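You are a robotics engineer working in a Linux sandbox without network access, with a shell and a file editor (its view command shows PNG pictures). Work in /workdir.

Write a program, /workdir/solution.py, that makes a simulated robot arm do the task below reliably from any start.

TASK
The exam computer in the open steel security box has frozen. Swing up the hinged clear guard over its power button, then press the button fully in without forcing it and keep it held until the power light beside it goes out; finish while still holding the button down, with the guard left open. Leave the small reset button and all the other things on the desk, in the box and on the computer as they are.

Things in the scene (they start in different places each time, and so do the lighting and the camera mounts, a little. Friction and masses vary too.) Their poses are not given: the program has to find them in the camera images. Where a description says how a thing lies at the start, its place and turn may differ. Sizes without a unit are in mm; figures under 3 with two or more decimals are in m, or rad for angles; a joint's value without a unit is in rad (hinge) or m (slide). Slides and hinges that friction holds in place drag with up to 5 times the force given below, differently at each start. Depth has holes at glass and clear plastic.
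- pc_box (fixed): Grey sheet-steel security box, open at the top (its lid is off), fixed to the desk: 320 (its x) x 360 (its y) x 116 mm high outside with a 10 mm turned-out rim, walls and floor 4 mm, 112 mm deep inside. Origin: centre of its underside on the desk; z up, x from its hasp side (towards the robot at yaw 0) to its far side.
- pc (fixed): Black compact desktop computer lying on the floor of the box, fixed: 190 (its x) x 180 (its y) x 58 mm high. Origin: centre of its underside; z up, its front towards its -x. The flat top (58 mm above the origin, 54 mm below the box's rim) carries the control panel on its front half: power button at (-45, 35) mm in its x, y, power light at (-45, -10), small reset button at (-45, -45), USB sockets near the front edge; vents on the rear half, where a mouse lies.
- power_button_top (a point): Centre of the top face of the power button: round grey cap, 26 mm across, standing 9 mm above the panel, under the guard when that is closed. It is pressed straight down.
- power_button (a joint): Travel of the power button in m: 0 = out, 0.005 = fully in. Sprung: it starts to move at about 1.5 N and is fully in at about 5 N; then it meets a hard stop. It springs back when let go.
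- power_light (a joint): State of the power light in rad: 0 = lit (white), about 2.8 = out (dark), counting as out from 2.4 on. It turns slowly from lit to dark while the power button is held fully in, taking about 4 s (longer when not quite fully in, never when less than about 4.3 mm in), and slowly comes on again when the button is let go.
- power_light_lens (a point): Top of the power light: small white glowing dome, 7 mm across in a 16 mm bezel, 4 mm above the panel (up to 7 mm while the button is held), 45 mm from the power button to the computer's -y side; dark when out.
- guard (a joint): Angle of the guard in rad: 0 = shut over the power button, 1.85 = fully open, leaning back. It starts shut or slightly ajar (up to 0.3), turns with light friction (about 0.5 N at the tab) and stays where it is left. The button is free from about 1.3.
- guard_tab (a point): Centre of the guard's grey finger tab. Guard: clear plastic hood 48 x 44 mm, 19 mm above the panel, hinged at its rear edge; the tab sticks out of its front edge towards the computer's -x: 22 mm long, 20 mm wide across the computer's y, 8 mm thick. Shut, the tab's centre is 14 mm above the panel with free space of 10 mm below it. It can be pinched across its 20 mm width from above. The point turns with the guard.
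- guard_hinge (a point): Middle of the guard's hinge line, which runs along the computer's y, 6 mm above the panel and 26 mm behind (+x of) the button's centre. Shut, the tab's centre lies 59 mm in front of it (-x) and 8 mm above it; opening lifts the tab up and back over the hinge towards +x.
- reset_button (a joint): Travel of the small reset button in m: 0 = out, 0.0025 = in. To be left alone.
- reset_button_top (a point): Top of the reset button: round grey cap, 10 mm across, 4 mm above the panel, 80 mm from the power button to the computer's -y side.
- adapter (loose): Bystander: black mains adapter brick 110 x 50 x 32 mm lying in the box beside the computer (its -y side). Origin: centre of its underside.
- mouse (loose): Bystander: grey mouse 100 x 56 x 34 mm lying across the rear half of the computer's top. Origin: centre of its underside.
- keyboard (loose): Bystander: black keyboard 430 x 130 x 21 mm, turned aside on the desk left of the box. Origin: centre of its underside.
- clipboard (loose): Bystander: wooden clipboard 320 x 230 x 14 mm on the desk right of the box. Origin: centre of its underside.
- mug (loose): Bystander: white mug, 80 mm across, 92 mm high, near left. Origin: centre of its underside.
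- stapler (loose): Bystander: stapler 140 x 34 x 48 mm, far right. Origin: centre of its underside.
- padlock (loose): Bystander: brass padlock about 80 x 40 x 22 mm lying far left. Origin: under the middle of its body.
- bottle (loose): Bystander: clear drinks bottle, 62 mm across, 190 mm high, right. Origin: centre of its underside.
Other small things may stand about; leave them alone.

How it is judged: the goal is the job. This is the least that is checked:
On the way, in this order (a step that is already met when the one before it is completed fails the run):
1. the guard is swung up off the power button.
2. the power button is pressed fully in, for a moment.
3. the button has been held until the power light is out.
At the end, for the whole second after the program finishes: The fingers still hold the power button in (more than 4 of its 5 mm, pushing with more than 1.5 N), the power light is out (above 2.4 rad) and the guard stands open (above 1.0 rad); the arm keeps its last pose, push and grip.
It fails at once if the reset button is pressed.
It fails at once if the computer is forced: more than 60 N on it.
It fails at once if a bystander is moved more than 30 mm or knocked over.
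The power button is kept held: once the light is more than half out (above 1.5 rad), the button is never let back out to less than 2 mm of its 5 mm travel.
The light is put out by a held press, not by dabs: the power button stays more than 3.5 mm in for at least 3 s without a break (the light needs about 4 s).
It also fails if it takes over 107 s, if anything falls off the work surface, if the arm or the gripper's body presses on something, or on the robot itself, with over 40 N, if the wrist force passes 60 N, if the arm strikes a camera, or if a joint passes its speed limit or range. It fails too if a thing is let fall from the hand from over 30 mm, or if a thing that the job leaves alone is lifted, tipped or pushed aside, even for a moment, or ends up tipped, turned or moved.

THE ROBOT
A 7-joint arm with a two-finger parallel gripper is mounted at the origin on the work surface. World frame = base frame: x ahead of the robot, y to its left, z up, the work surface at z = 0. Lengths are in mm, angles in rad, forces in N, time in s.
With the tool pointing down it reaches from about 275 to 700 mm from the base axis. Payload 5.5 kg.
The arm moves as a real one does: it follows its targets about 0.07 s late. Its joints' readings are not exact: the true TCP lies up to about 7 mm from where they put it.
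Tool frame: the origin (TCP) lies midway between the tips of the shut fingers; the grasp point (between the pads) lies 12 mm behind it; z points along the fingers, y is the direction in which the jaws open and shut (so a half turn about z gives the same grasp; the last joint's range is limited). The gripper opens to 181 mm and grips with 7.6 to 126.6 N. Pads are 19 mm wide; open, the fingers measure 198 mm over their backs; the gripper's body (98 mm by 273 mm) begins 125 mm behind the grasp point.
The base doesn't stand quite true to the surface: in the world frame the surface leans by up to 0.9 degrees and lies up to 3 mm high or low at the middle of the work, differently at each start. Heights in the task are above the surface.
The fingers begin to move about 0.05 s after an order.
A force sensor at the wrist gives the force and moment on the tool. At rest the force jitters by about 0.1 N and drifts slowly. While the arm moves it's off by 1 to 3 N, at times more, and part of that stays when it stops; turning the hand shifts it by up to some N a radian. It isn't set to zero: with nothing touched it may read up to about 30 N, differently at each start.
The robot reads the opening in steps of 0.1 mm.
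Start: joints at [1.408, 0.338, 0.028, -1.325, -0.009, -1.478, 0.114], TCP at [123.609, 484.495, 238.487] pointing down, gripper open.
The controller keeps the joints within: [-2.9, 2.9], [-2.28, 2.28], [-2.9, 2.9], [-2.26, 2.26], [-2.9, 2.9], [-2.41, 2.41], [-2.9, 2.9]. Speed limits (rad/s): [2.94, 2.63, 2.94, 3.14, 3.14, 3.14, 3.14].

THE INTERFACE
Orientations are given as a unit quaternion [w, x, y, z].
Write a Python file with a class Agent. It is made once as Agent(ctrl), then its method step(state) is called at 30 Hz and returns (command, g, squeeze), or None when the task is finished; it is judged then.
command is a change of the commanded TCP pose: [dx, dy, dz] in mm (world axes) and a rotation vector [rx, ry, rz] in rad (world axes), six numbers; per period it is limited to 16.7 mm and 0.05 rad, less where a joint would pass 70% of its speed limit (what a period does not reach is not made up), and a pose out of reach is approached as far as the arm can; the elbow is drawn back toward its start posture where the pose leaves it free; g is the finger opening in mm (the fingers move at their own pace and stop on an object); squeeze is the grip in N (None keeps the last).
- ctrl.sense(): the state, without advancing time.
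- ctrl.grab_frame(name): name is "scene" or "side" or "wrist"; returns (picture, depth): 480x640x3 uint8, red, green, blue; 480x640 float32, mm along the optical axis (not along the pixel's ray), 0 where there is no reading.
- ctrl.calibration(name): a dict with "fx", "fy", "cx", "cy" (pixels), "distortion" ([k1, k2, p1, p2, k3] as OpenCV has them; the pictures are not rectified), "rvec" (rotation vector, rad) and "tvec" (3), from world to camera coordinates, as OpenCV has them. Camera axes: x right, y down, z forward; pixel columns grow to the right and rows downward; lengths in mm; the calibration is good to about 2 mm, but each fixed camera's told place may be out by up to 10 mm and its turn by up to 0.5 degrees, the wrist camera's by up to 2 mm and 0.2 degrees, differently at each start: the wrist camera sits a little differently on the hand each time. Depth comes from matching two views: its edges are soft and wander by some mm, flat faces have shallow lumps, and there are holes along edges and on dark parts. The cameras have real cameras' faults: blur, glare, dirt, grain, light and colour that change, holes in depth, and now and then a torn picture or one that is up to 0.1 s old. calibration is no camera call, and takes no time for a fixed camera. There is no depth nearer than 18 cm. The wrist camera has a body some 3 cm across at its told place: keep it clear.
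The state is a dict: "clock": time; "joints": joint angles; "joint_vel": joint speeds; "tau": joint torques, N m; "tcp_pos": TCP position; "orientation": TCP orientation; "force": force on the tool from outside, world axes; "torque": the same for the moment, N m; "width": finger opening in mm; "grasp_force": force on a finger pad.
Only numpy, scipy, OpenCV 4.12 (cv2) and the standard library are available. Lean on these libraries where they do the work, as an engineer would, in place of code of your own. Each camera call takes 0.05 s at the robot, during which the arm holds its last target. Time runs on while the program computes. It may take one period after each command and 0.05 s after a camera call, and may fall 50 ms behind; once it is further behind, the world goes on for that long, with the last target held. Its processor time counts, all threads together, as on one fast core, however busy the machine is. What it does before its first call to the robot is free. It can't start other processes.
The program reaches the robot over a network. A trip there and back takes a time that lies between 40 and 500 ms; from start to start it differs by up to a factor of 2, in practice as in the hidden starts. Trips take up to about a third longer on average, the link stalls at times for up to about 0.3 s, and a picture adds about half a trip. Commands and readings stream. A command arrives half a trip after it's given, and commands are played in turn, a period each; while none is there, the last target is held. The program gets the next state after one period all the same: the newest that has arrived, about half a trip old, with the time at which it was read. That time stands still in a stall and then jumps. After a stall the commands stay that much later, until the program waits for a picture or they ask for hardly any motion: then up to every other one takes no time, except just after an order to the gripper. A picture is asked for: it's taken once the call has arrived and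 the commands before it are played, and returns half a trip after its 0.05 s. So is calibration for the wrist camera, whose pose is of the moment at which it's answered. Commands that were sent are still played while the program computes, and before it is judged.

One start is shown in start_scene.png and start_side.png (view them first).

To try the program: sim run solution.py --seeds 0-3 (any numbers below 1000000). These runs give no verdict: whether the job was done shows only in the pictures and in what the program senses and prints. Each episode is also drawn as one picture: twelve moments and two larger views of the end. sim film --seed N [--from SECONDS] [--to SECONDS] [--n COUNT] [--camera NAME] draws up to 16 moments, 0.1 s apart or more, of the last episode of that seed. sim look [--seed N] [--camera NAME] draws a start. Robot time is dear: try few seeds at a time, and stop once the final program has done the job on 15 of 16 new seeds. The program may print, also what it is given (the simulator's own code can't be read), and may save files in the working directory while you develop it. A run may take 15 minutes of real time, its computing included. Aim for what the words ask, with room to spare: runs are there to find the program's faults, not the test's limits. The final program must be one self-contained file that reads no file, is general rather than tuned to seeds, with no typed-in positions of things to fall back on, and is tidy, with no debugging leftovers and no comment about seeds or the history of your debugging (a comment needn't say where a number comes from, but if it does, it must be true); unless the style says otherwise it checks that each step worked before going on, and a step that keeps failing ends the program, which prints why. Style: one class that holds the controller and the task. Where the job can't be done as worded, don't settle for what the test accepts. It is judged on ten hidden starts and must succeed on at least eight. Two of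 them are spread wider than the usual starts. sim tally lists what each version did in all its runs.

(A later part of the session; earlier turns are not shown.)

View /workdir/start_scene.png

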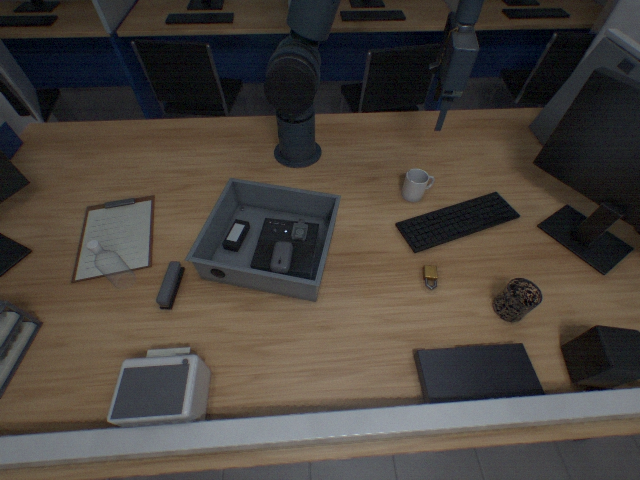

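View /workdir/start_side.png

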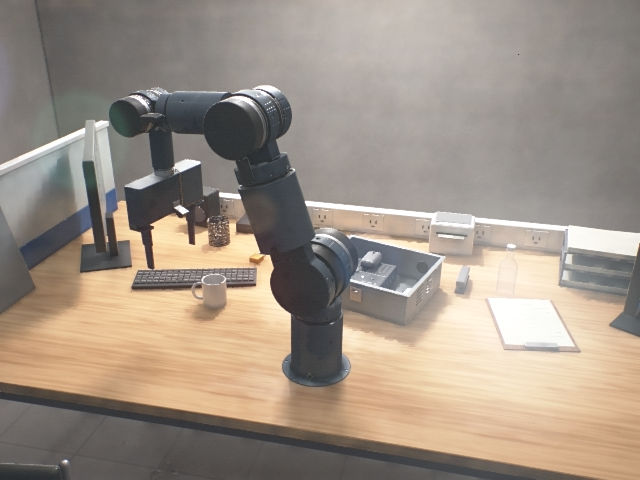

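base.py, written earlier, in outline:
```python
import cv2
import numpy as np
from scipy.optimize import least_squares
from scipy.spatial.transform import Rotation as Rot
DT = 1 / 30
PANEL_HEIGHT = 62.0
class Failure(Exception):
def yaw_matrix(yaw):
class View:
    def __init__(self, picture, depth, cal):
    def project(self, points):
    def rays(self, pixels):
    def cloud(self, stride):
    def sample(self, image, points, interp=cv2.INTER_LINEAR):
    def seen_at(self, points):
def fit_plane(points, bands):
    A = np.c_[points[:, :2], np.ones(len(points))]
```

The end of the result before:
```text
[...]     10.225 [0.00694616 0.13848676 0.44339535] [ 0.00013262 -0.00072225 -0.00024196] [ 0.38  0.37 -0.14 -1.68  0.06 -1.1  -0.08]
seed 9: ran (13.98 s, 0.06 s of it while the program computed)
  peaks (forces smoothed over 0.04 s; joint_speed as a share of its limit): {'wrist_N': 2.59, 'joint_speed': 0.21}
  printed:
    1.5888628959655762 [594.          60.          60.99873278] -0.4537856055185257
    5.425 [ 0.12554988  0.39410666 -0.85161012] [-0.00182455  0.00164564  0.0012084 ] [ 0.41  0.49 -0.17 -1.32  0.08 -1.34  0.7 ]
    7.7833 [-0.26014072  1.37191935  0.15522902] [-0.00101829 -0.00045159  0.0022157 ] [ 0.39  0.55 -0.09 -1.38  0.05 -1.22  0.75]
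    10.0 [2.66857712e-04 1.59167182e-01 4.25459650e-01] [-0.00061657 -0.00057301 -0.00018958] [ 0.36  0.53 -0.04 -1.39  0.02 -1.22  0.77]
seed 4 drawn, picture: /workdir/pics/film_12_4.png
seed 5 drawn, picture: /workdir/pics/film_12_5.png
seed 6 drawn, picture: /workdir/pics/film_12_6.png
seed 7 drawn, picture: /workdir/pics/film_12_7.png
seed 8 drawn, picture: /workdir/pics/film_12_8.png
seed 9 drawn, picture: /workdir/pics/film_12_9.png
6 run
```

```bash
cd /workdir; cat > a2.py <<'E'
from base import *
import pickle,glob,time
rows=[];rows2=[]
for f in sorted(glob.glob('d/e1*')):
    o=pickle.load(open(f,'rb'));print(f)
    rows.append(np.vstack([w[0][0][:330,:,::-1] for w in o['w']]))
    r=[]
    for w in o['w']:
        v=View(*w[0]);z=np.zeros((480,640));z[v.depth>0]=v.cloud(1)[:,2]-o['pc'][0][2]
        c=cv2.applyColorMap(np.clip((z+20)/80*255,0,255).astype(np.uint8),cv2.COLORMAP_TURBO);c[v.depth==0]=0;r.append(c[:330])
    rows2.append(np.vstack(r))
cv2.imwrite('m.png',np.hstack(rows[:3]));cv2.imwrite('m2.png',np.hstack(rows[3:]));cv2.imwrite('m3.png',np.hstack(rows2[:3]))
E
python3 a2.py
```

View /workdir/m.png

View /workdir/m2.png

View /workdir/m3.png

View /workdir/pics/film_12_4.png

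```text
d/e1_498_128.pkl
d/e1_542_40.pkl
d/e1_542_68.pkl
d/e1_578_196.pkl
d/e1_582_-164.pkl
d/e1_594_60.pkl
```

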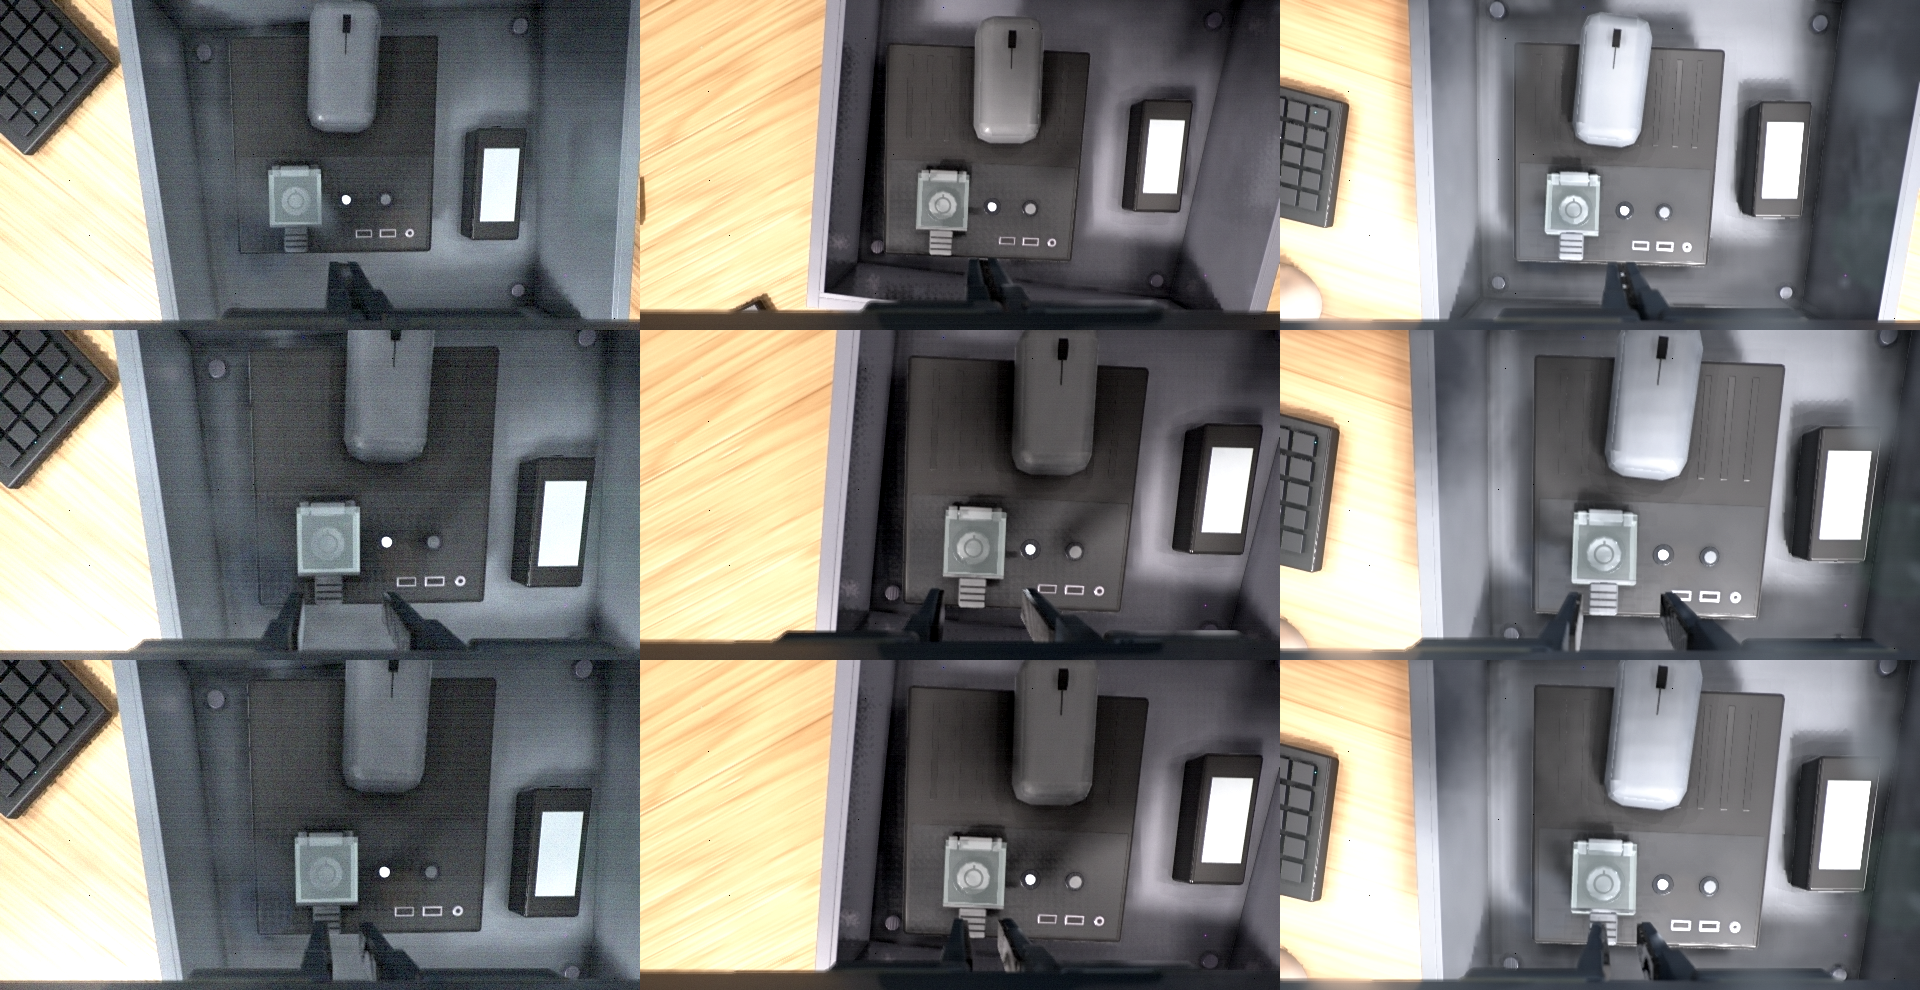

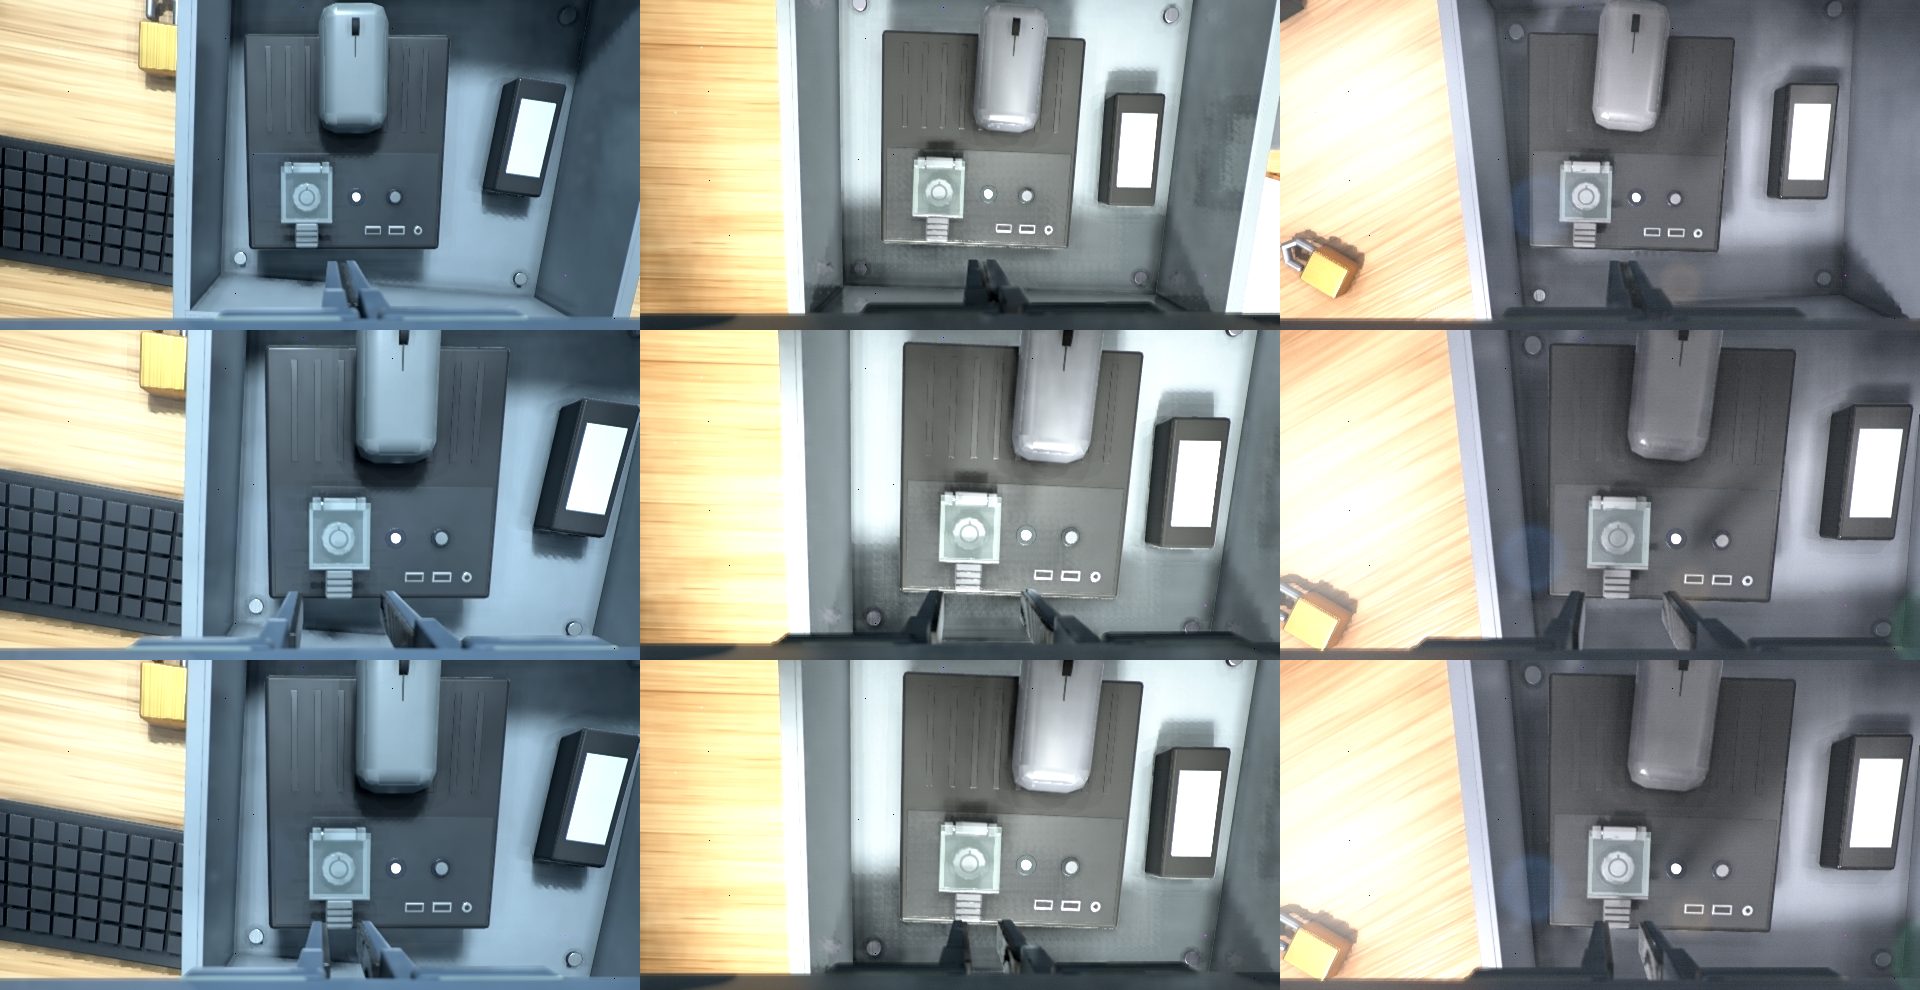

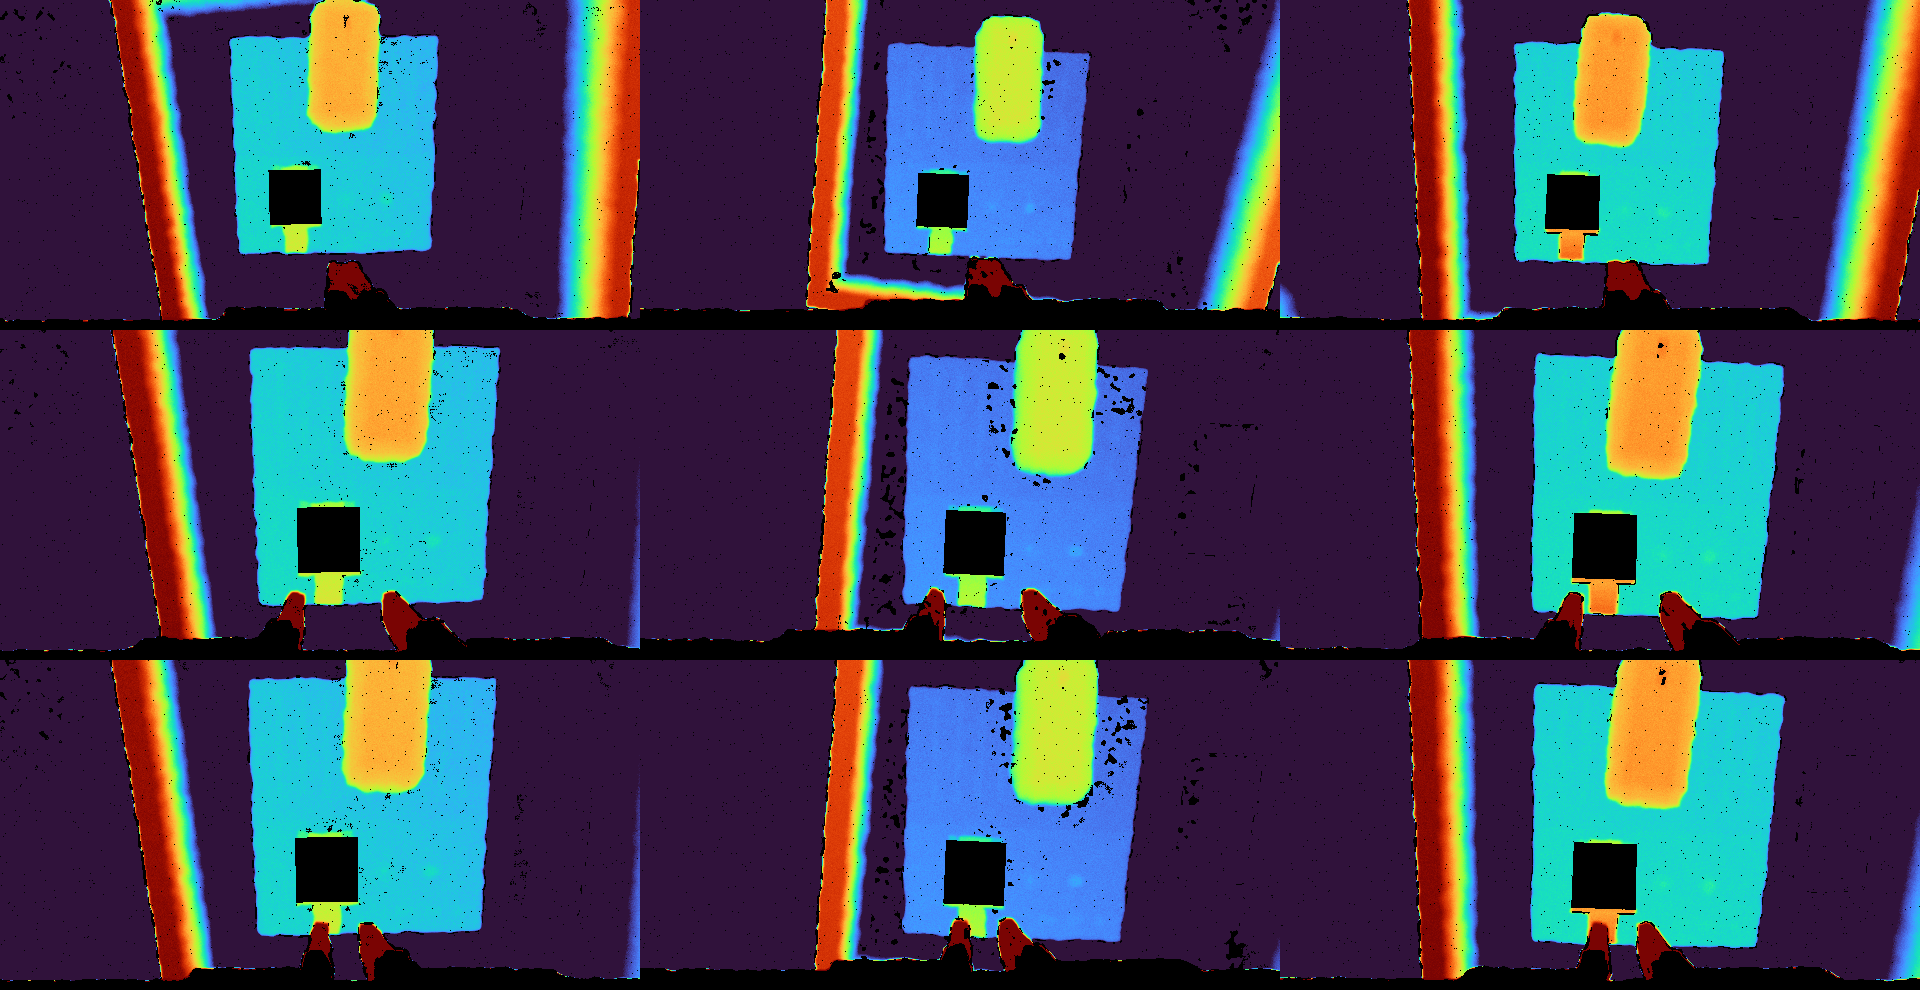

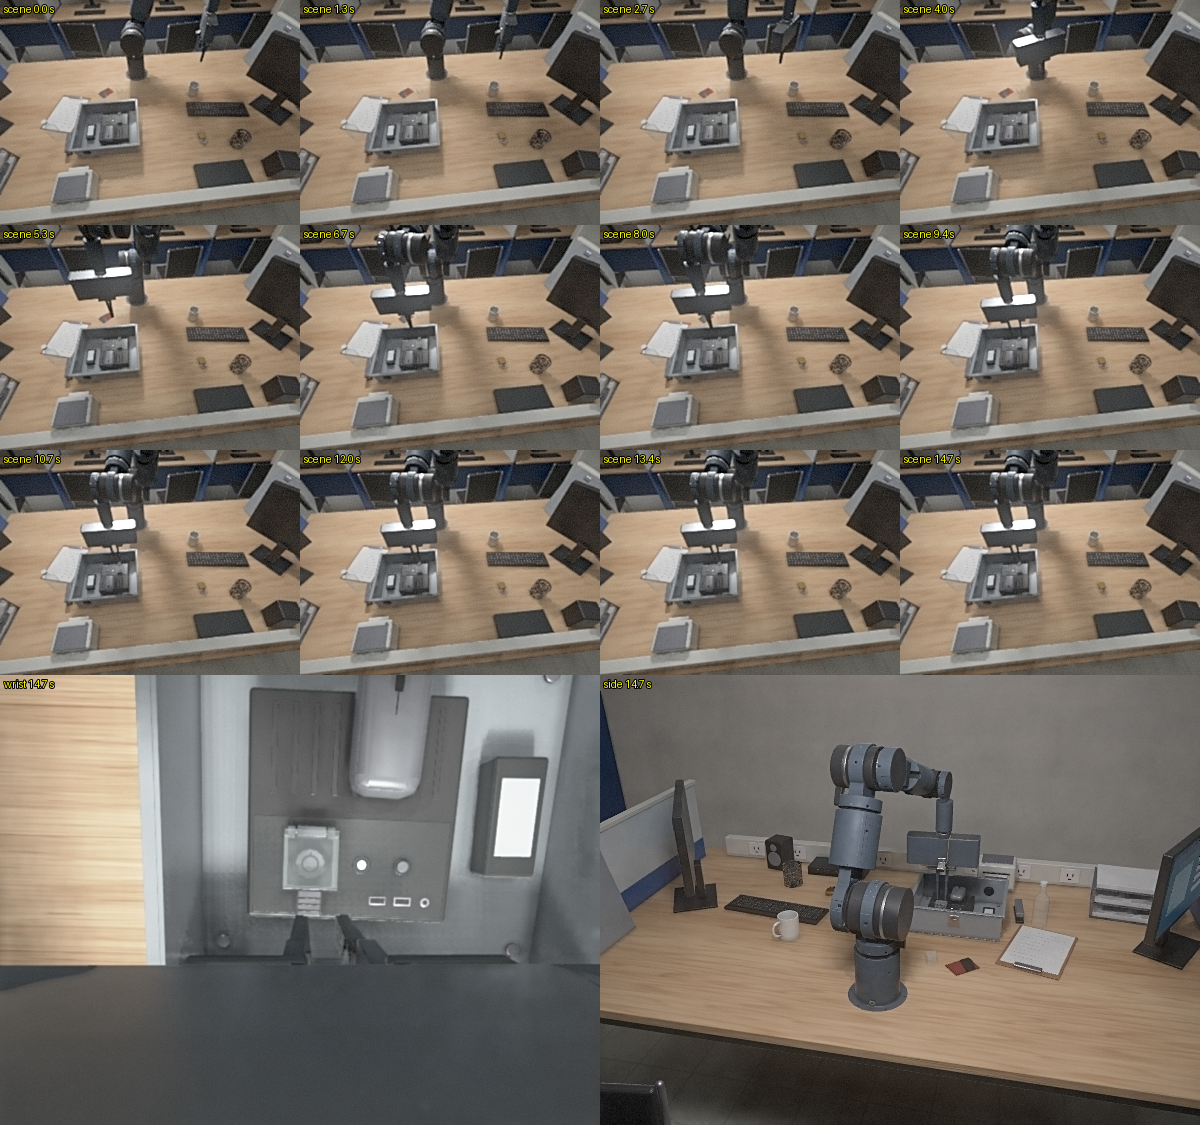

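```bash
cd /workdir; cat > a3.py <<'E'
from base import *
import pickle,glob,time
np.set_printoptions(precision=2,suppress=True,linewidth=160)
def fine(view,c,Y):
    pts=view.cloud(3); loc=(pts-c)@Y
    m=(np.abs(loc[:,0])<85)&(np.abs(loc[:,1])<80)&(np.abs(loc[:,2])<22)
    pl=fit_plane(pts[m],(6,3,1.5))
    n=np.r_[-pl[:2],1];n/=np.linalg.norm(n)
    c=np.r_[c[:2],pl@[c[0],c[1],1]]
    x=Y[:,0]-n*(n@Y[:,0]);x/=np.linalg.norm(x);Y=np.c_[x,np.cross(n,x),n]
    E=[]
    across=np.arange(-20,20,.5)
    for ax,sg,h,w in ((0,1,95,90),(0,-1,95,90),(1,1,90,95),(1,-1,90,95)):
        along=np.arange(-w+18,w-18,2.)
        g=np.zeros((len(along),len(across),3));g[...,ax]=sg*(h+across);g[...,1-ax]=along[:,None]
        z=(view.seen_at(c+g@Y.T)-c)@n
        for gi,zi in zip(g,z):
            top=np.flatnonzero(np.abs(zi)<4); 
            if len(top)<6: continue
            low=np.flatnonzero(zi<-15); low=low[low>top[-1]]
            if len(low) and low[0]-top[-1]<12: E.append((*(gi[top[-1],:2]+gi[low[0],:2])/2,ax,sg,h))
    E=np.array(E);ax=E[:,2].astype(int)
    def res(p):
        q=(E[:,:2]-p[:2])@yaw_matrix(p[2])[:2,:2]
        return q[np.arange(len(E)),ax]*E[:,3]-E[:,4]-p[3+ax]
    r=least_squares(res,np.zeros(5),loss='soft_l1',f_scale=.5);p=r.x
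    return c+Y@[p[0],p[1],0],Y@yaw_matrix(p[2]),p,len(E),r.fun.std()
ims=[]
for f in sorted(glob.glob('d/e1*')):
    o=pickle.load(open(f,'rb'));print(f);row=[]
    for w in o['w'][:2]:
        v=View(*w[0]);c,Y,p,n,sd=fine(v,o['pc'][0],yaw_matrix(o['pc'][1]))
        g=cv2.cvtColor(v.picture,cv2.COLOR_RGB2GRAY).astype(np.float32)
        def blob(ctr,r=8):
            a,b=np.meshgrid(*[np.arange(-r,r+.1,.25)]*2);P=np.dstack([a,b,0*a])+ctr
            s=v.sample(g,c+P@Y.T);wt=s>(s.max()+np.median(s))/2
            return P[wt].mean(0)[:2]
        loc=(v.cloud(1)-c)@Y
        t=loc[(np.abs(loc[:,1]-35)<14)&(loc[:,0]<-71)&(loc[:,0]>-95)&(loc[:,2]>12)&(loc[:,2]<45)]
        print(c,np.degrees(np.arctan2(Y[1,0],Y[0,0])).round(2),np.degrees(Y[:2,2]),p[3:],n,round(sd,2),'L',blob([-45,-10,3]),'R',blob([-45,-45,4]),'tab',np.median(t,0),np.percentile(t[:,0],1).round(1))
        a,b=np.meshgrid(np.arange(70,-70,-.3),np.arange(10,-105,-.3))
        row.append(v.sample(v.picture,c+np.dstack([b,a,0*a+4])@Y.T)[...,::-1])
    ims.append(row[1])
    for w in o['w']:
        v=View(*w[0]);st=w[1];Rt=Rot.from_quat(st['orientation'],scalar_first=True).as_matrix()
        t=(v.cloud(1)-st['tcp_pos'])@Rt
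        t=t[(np.abs(t[:,0])<25)&(np.abs(t[:,1])<50)&(t[:,2]>-30)&(t[:,2]<8)]
        a=t[(t[:,2]>-25)&(t[:,2]<-8)]
        print('   w',st['width'],len(t),'x',np.percentile(a[:,0],[50,90]),'y',np.percentile(a[:,1],[2,98]),np.percentile(a[:,1],[2,98]).mean().round(2),'z',np.percentile(t[:,2],[90,97]))
cv2.imwrite('m.png',np.vstack([np.hstack(ims[:3]),np.hstack(ims[3:6])]))
ims=[]
for f in sorted(glob.glob('d/e1*')):
    o=pickle.load(open(f,'rb'));w=o['w'][0];v=View(*w[0]);st=w[1];Rt=Rot.from_quat(st['orientation'],scalar_first=True).as_matrix()
    im=cv2.resize((255*(v.picture[235:335,290:420,::-1]/255)**.6).astype(np.uint8),None,fx=5,fy=5,interpolation=cv2.INTER_CUBIC)
    for q in ([9.5,0,0],[-9.5,0,0],[9.5,8.5,0],[9.5,-8.5,0],[9.5,0,-24]):
        u=(v.project(st['tcp_pos']+Rt@q)-[290,235]+.5)*5;cv2.circle(im,tuple(u.astype(int)),3,(0,0,255),-1)
    ims.append(im)
cv2.imwrite('m2.png',np.vstack([np.hstack(ims[:3]),np.hstack(ims[3:6])]))
E
python3 a3.py
```

View /workdir/m.png

View /workdir/m2.png

```text
d/e1_498_128.pkl
[487.62 132.72  66.  ] 42.63 [ 1.36 -0.28] [-2.5  -2.34] 257 0.76 L [-44.36 -10.04] R [-44.41 -44.94] tab [-78.96  34.12  20.88] -88.4
[488.88 132.04  66.75] 42.53 [ 1.26 -0.17] [-2.7  -2.48] 239 0.68 L [-44.87 -10.23] R [-45.22 -45.36] tab [-79.17  34.28  21.07] -88.1
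   w 0.5149999999999999 324 x [ 9.63 10.48] y [-7.67 12.32] 2.33 z [-6.63  3.88]
   w 49.955 605 x [ 8.7  10.07] y [-34.16  36.86] 1.35 z [-0.65  5.13]
   w 19.982 466 x [8.77 9.59] y [-18.36  25.45] 3.55 z [-1.36  5.7 ]
d/e1_542_40.pkl
[532.96  47.18  57.84] -28.58 [ 0.7  -1.19] [-2.31 -2.04] 243 0.62 L [-44.89 -10.27] R [-45.23 -45.26] tab [-78.5   34.66  25.78] -88.2
[533.36  46.69  57.93] -28.57 [ 0.71 -1.21] [-2.19 -1.99] 222 1.01 L [-44.98 -10.34] R [-45.51 -45.73] tab [-78.87  34.16  25.78] -88.9
   w 0.5149999999999999 281 x [11.4  11.78] y [-13.11  12.61] -0.25 z [-5.32  4.54]
   w 49.955 624 x [ 9.43 11.05] y [-32.13  40.03] 3.95 z [-0.97  3.51]
   w 19.982 514 x [10.23 11.27] y [-18.12  29.89] 5.89 z [-0.41  4.58]
d/e1_542_68.pkl
[526.58  73.28  59.45] 16.18 [ 1.   -0.13] [-1.53 -2.14] 221 0.68 L [-45.22  -9.6 ] R [-45.69 -44.98] tab [-77.62  34.76  34.63] -88.2
[526.76  73.05  59.58] 15.92 [ 0.95 -0.07] [-2.01 -1.95] 215 0.59 L [-45.  -10.2] R [-45.44 -45.68] tab [-77.35  34.68  34.45] -89.3
   w 0.5149999999999999 351 x [8.72 9.33] y [-7.71 14.69] 3.49 z [-3.07  4.33]
   w 49.955 569 x [8.2  9.26] y [-33.65  36.07] 1.21 z [-2.78  3.5 ]
   w 19.982 541 x [8.37 8.99] y [-19.21  24.47] 2.63 z [0.93 5.85]
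d/e1_578_196.pkl
[576.22 196.1   62.7 ] 9.83 [ 0.46 -0.92] [-2.04 -1.95] 256 0.65 L [-45.46  -9.98] R [-45.24 -45.24] tab [-79.6   34.96  22.09] -89.8
[576.   195.67  62.72] 9.77 [ 0.51 -0.85] [-1.85 -1.8 ] 241 0.6 L [-44.88 -10.18] R [-44.63 -45.56] tab [-78.88  33.53  22.09] -88.9
   w 0.5149999999999999 339 x [ 9.3 10. ] y [-8.69 15.78] 3.54 z [-4.35  2.02]
   w 49.955 611 x [8.8  9.68] y [-34.05  37.02] 1.48 z [-2.7  4.1]
   w 19.982 479 x [8.41 9.78] y [-19.05  21.3 ] 1.12 z [-0.18  4.84]
d/e1_582_-164.pkl
[ 582.66 -158.32   59.7 ] 0.16 [ 1.01 -0.45] [-1.87 -1.65] 256 0.71 L [-45.28  -9.67] R [-45.87 -45.03] tab [-78.94  35.24  25.89] -89.2
[ 582.48 -158.87   59.78] -0.23 [ 1.08 -0.38] [-1.63 -1.58] 241 0.7 L [-45.34 -10.13] R [-45.74 -45.59] tab [-78.81  34.98  25.9 ] -89.5
   w 0.5149999999999999 376 x [10.05 10.5 ] y [-7.74 11.51] 1.89 z [-4.58  3.78]
   w 49.955 724 x [ 9.09 10.77] y [-32.88  37.08] 2.1 z [-1.53  3.73]
   w 19.982 514 x [ 9.56 10.66] y [-17.87  20.42] 1.27 z [-1.52  4.01]
d/e1_594_60.pkl
[591.86  60.65  57.01] -27.81 [ 1.18 -0.15] [-1.9  -1.61] 256 0.62 L [-45.43 -10.23] R [-45.52 -45.34] tab [-79.46  35.35  21.47] -89.5
[591.67  60.35  57.26] -27.51 [ 1.16 -0.11] [-1.78 -1.7 ] 239 0.68 L [-44.95 -10.07] R [-45.39 -45.44] tab [-78.85  34.19  21.56] -89.0
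   w 0.5149999999999999 345 x [ 9.6  10.75] y [-6.67 19.56] 6.45 z [-4.21  3.79]
   w 49.955 650 x [ 9.1  10.11] y [-32.64  37.27] 2.31 z [-1.69  4.26]
   w 19.982 515 x [ 9.59 10.61] y [-17.97  28.21] 5.12 z [-2.83  3.56]
```

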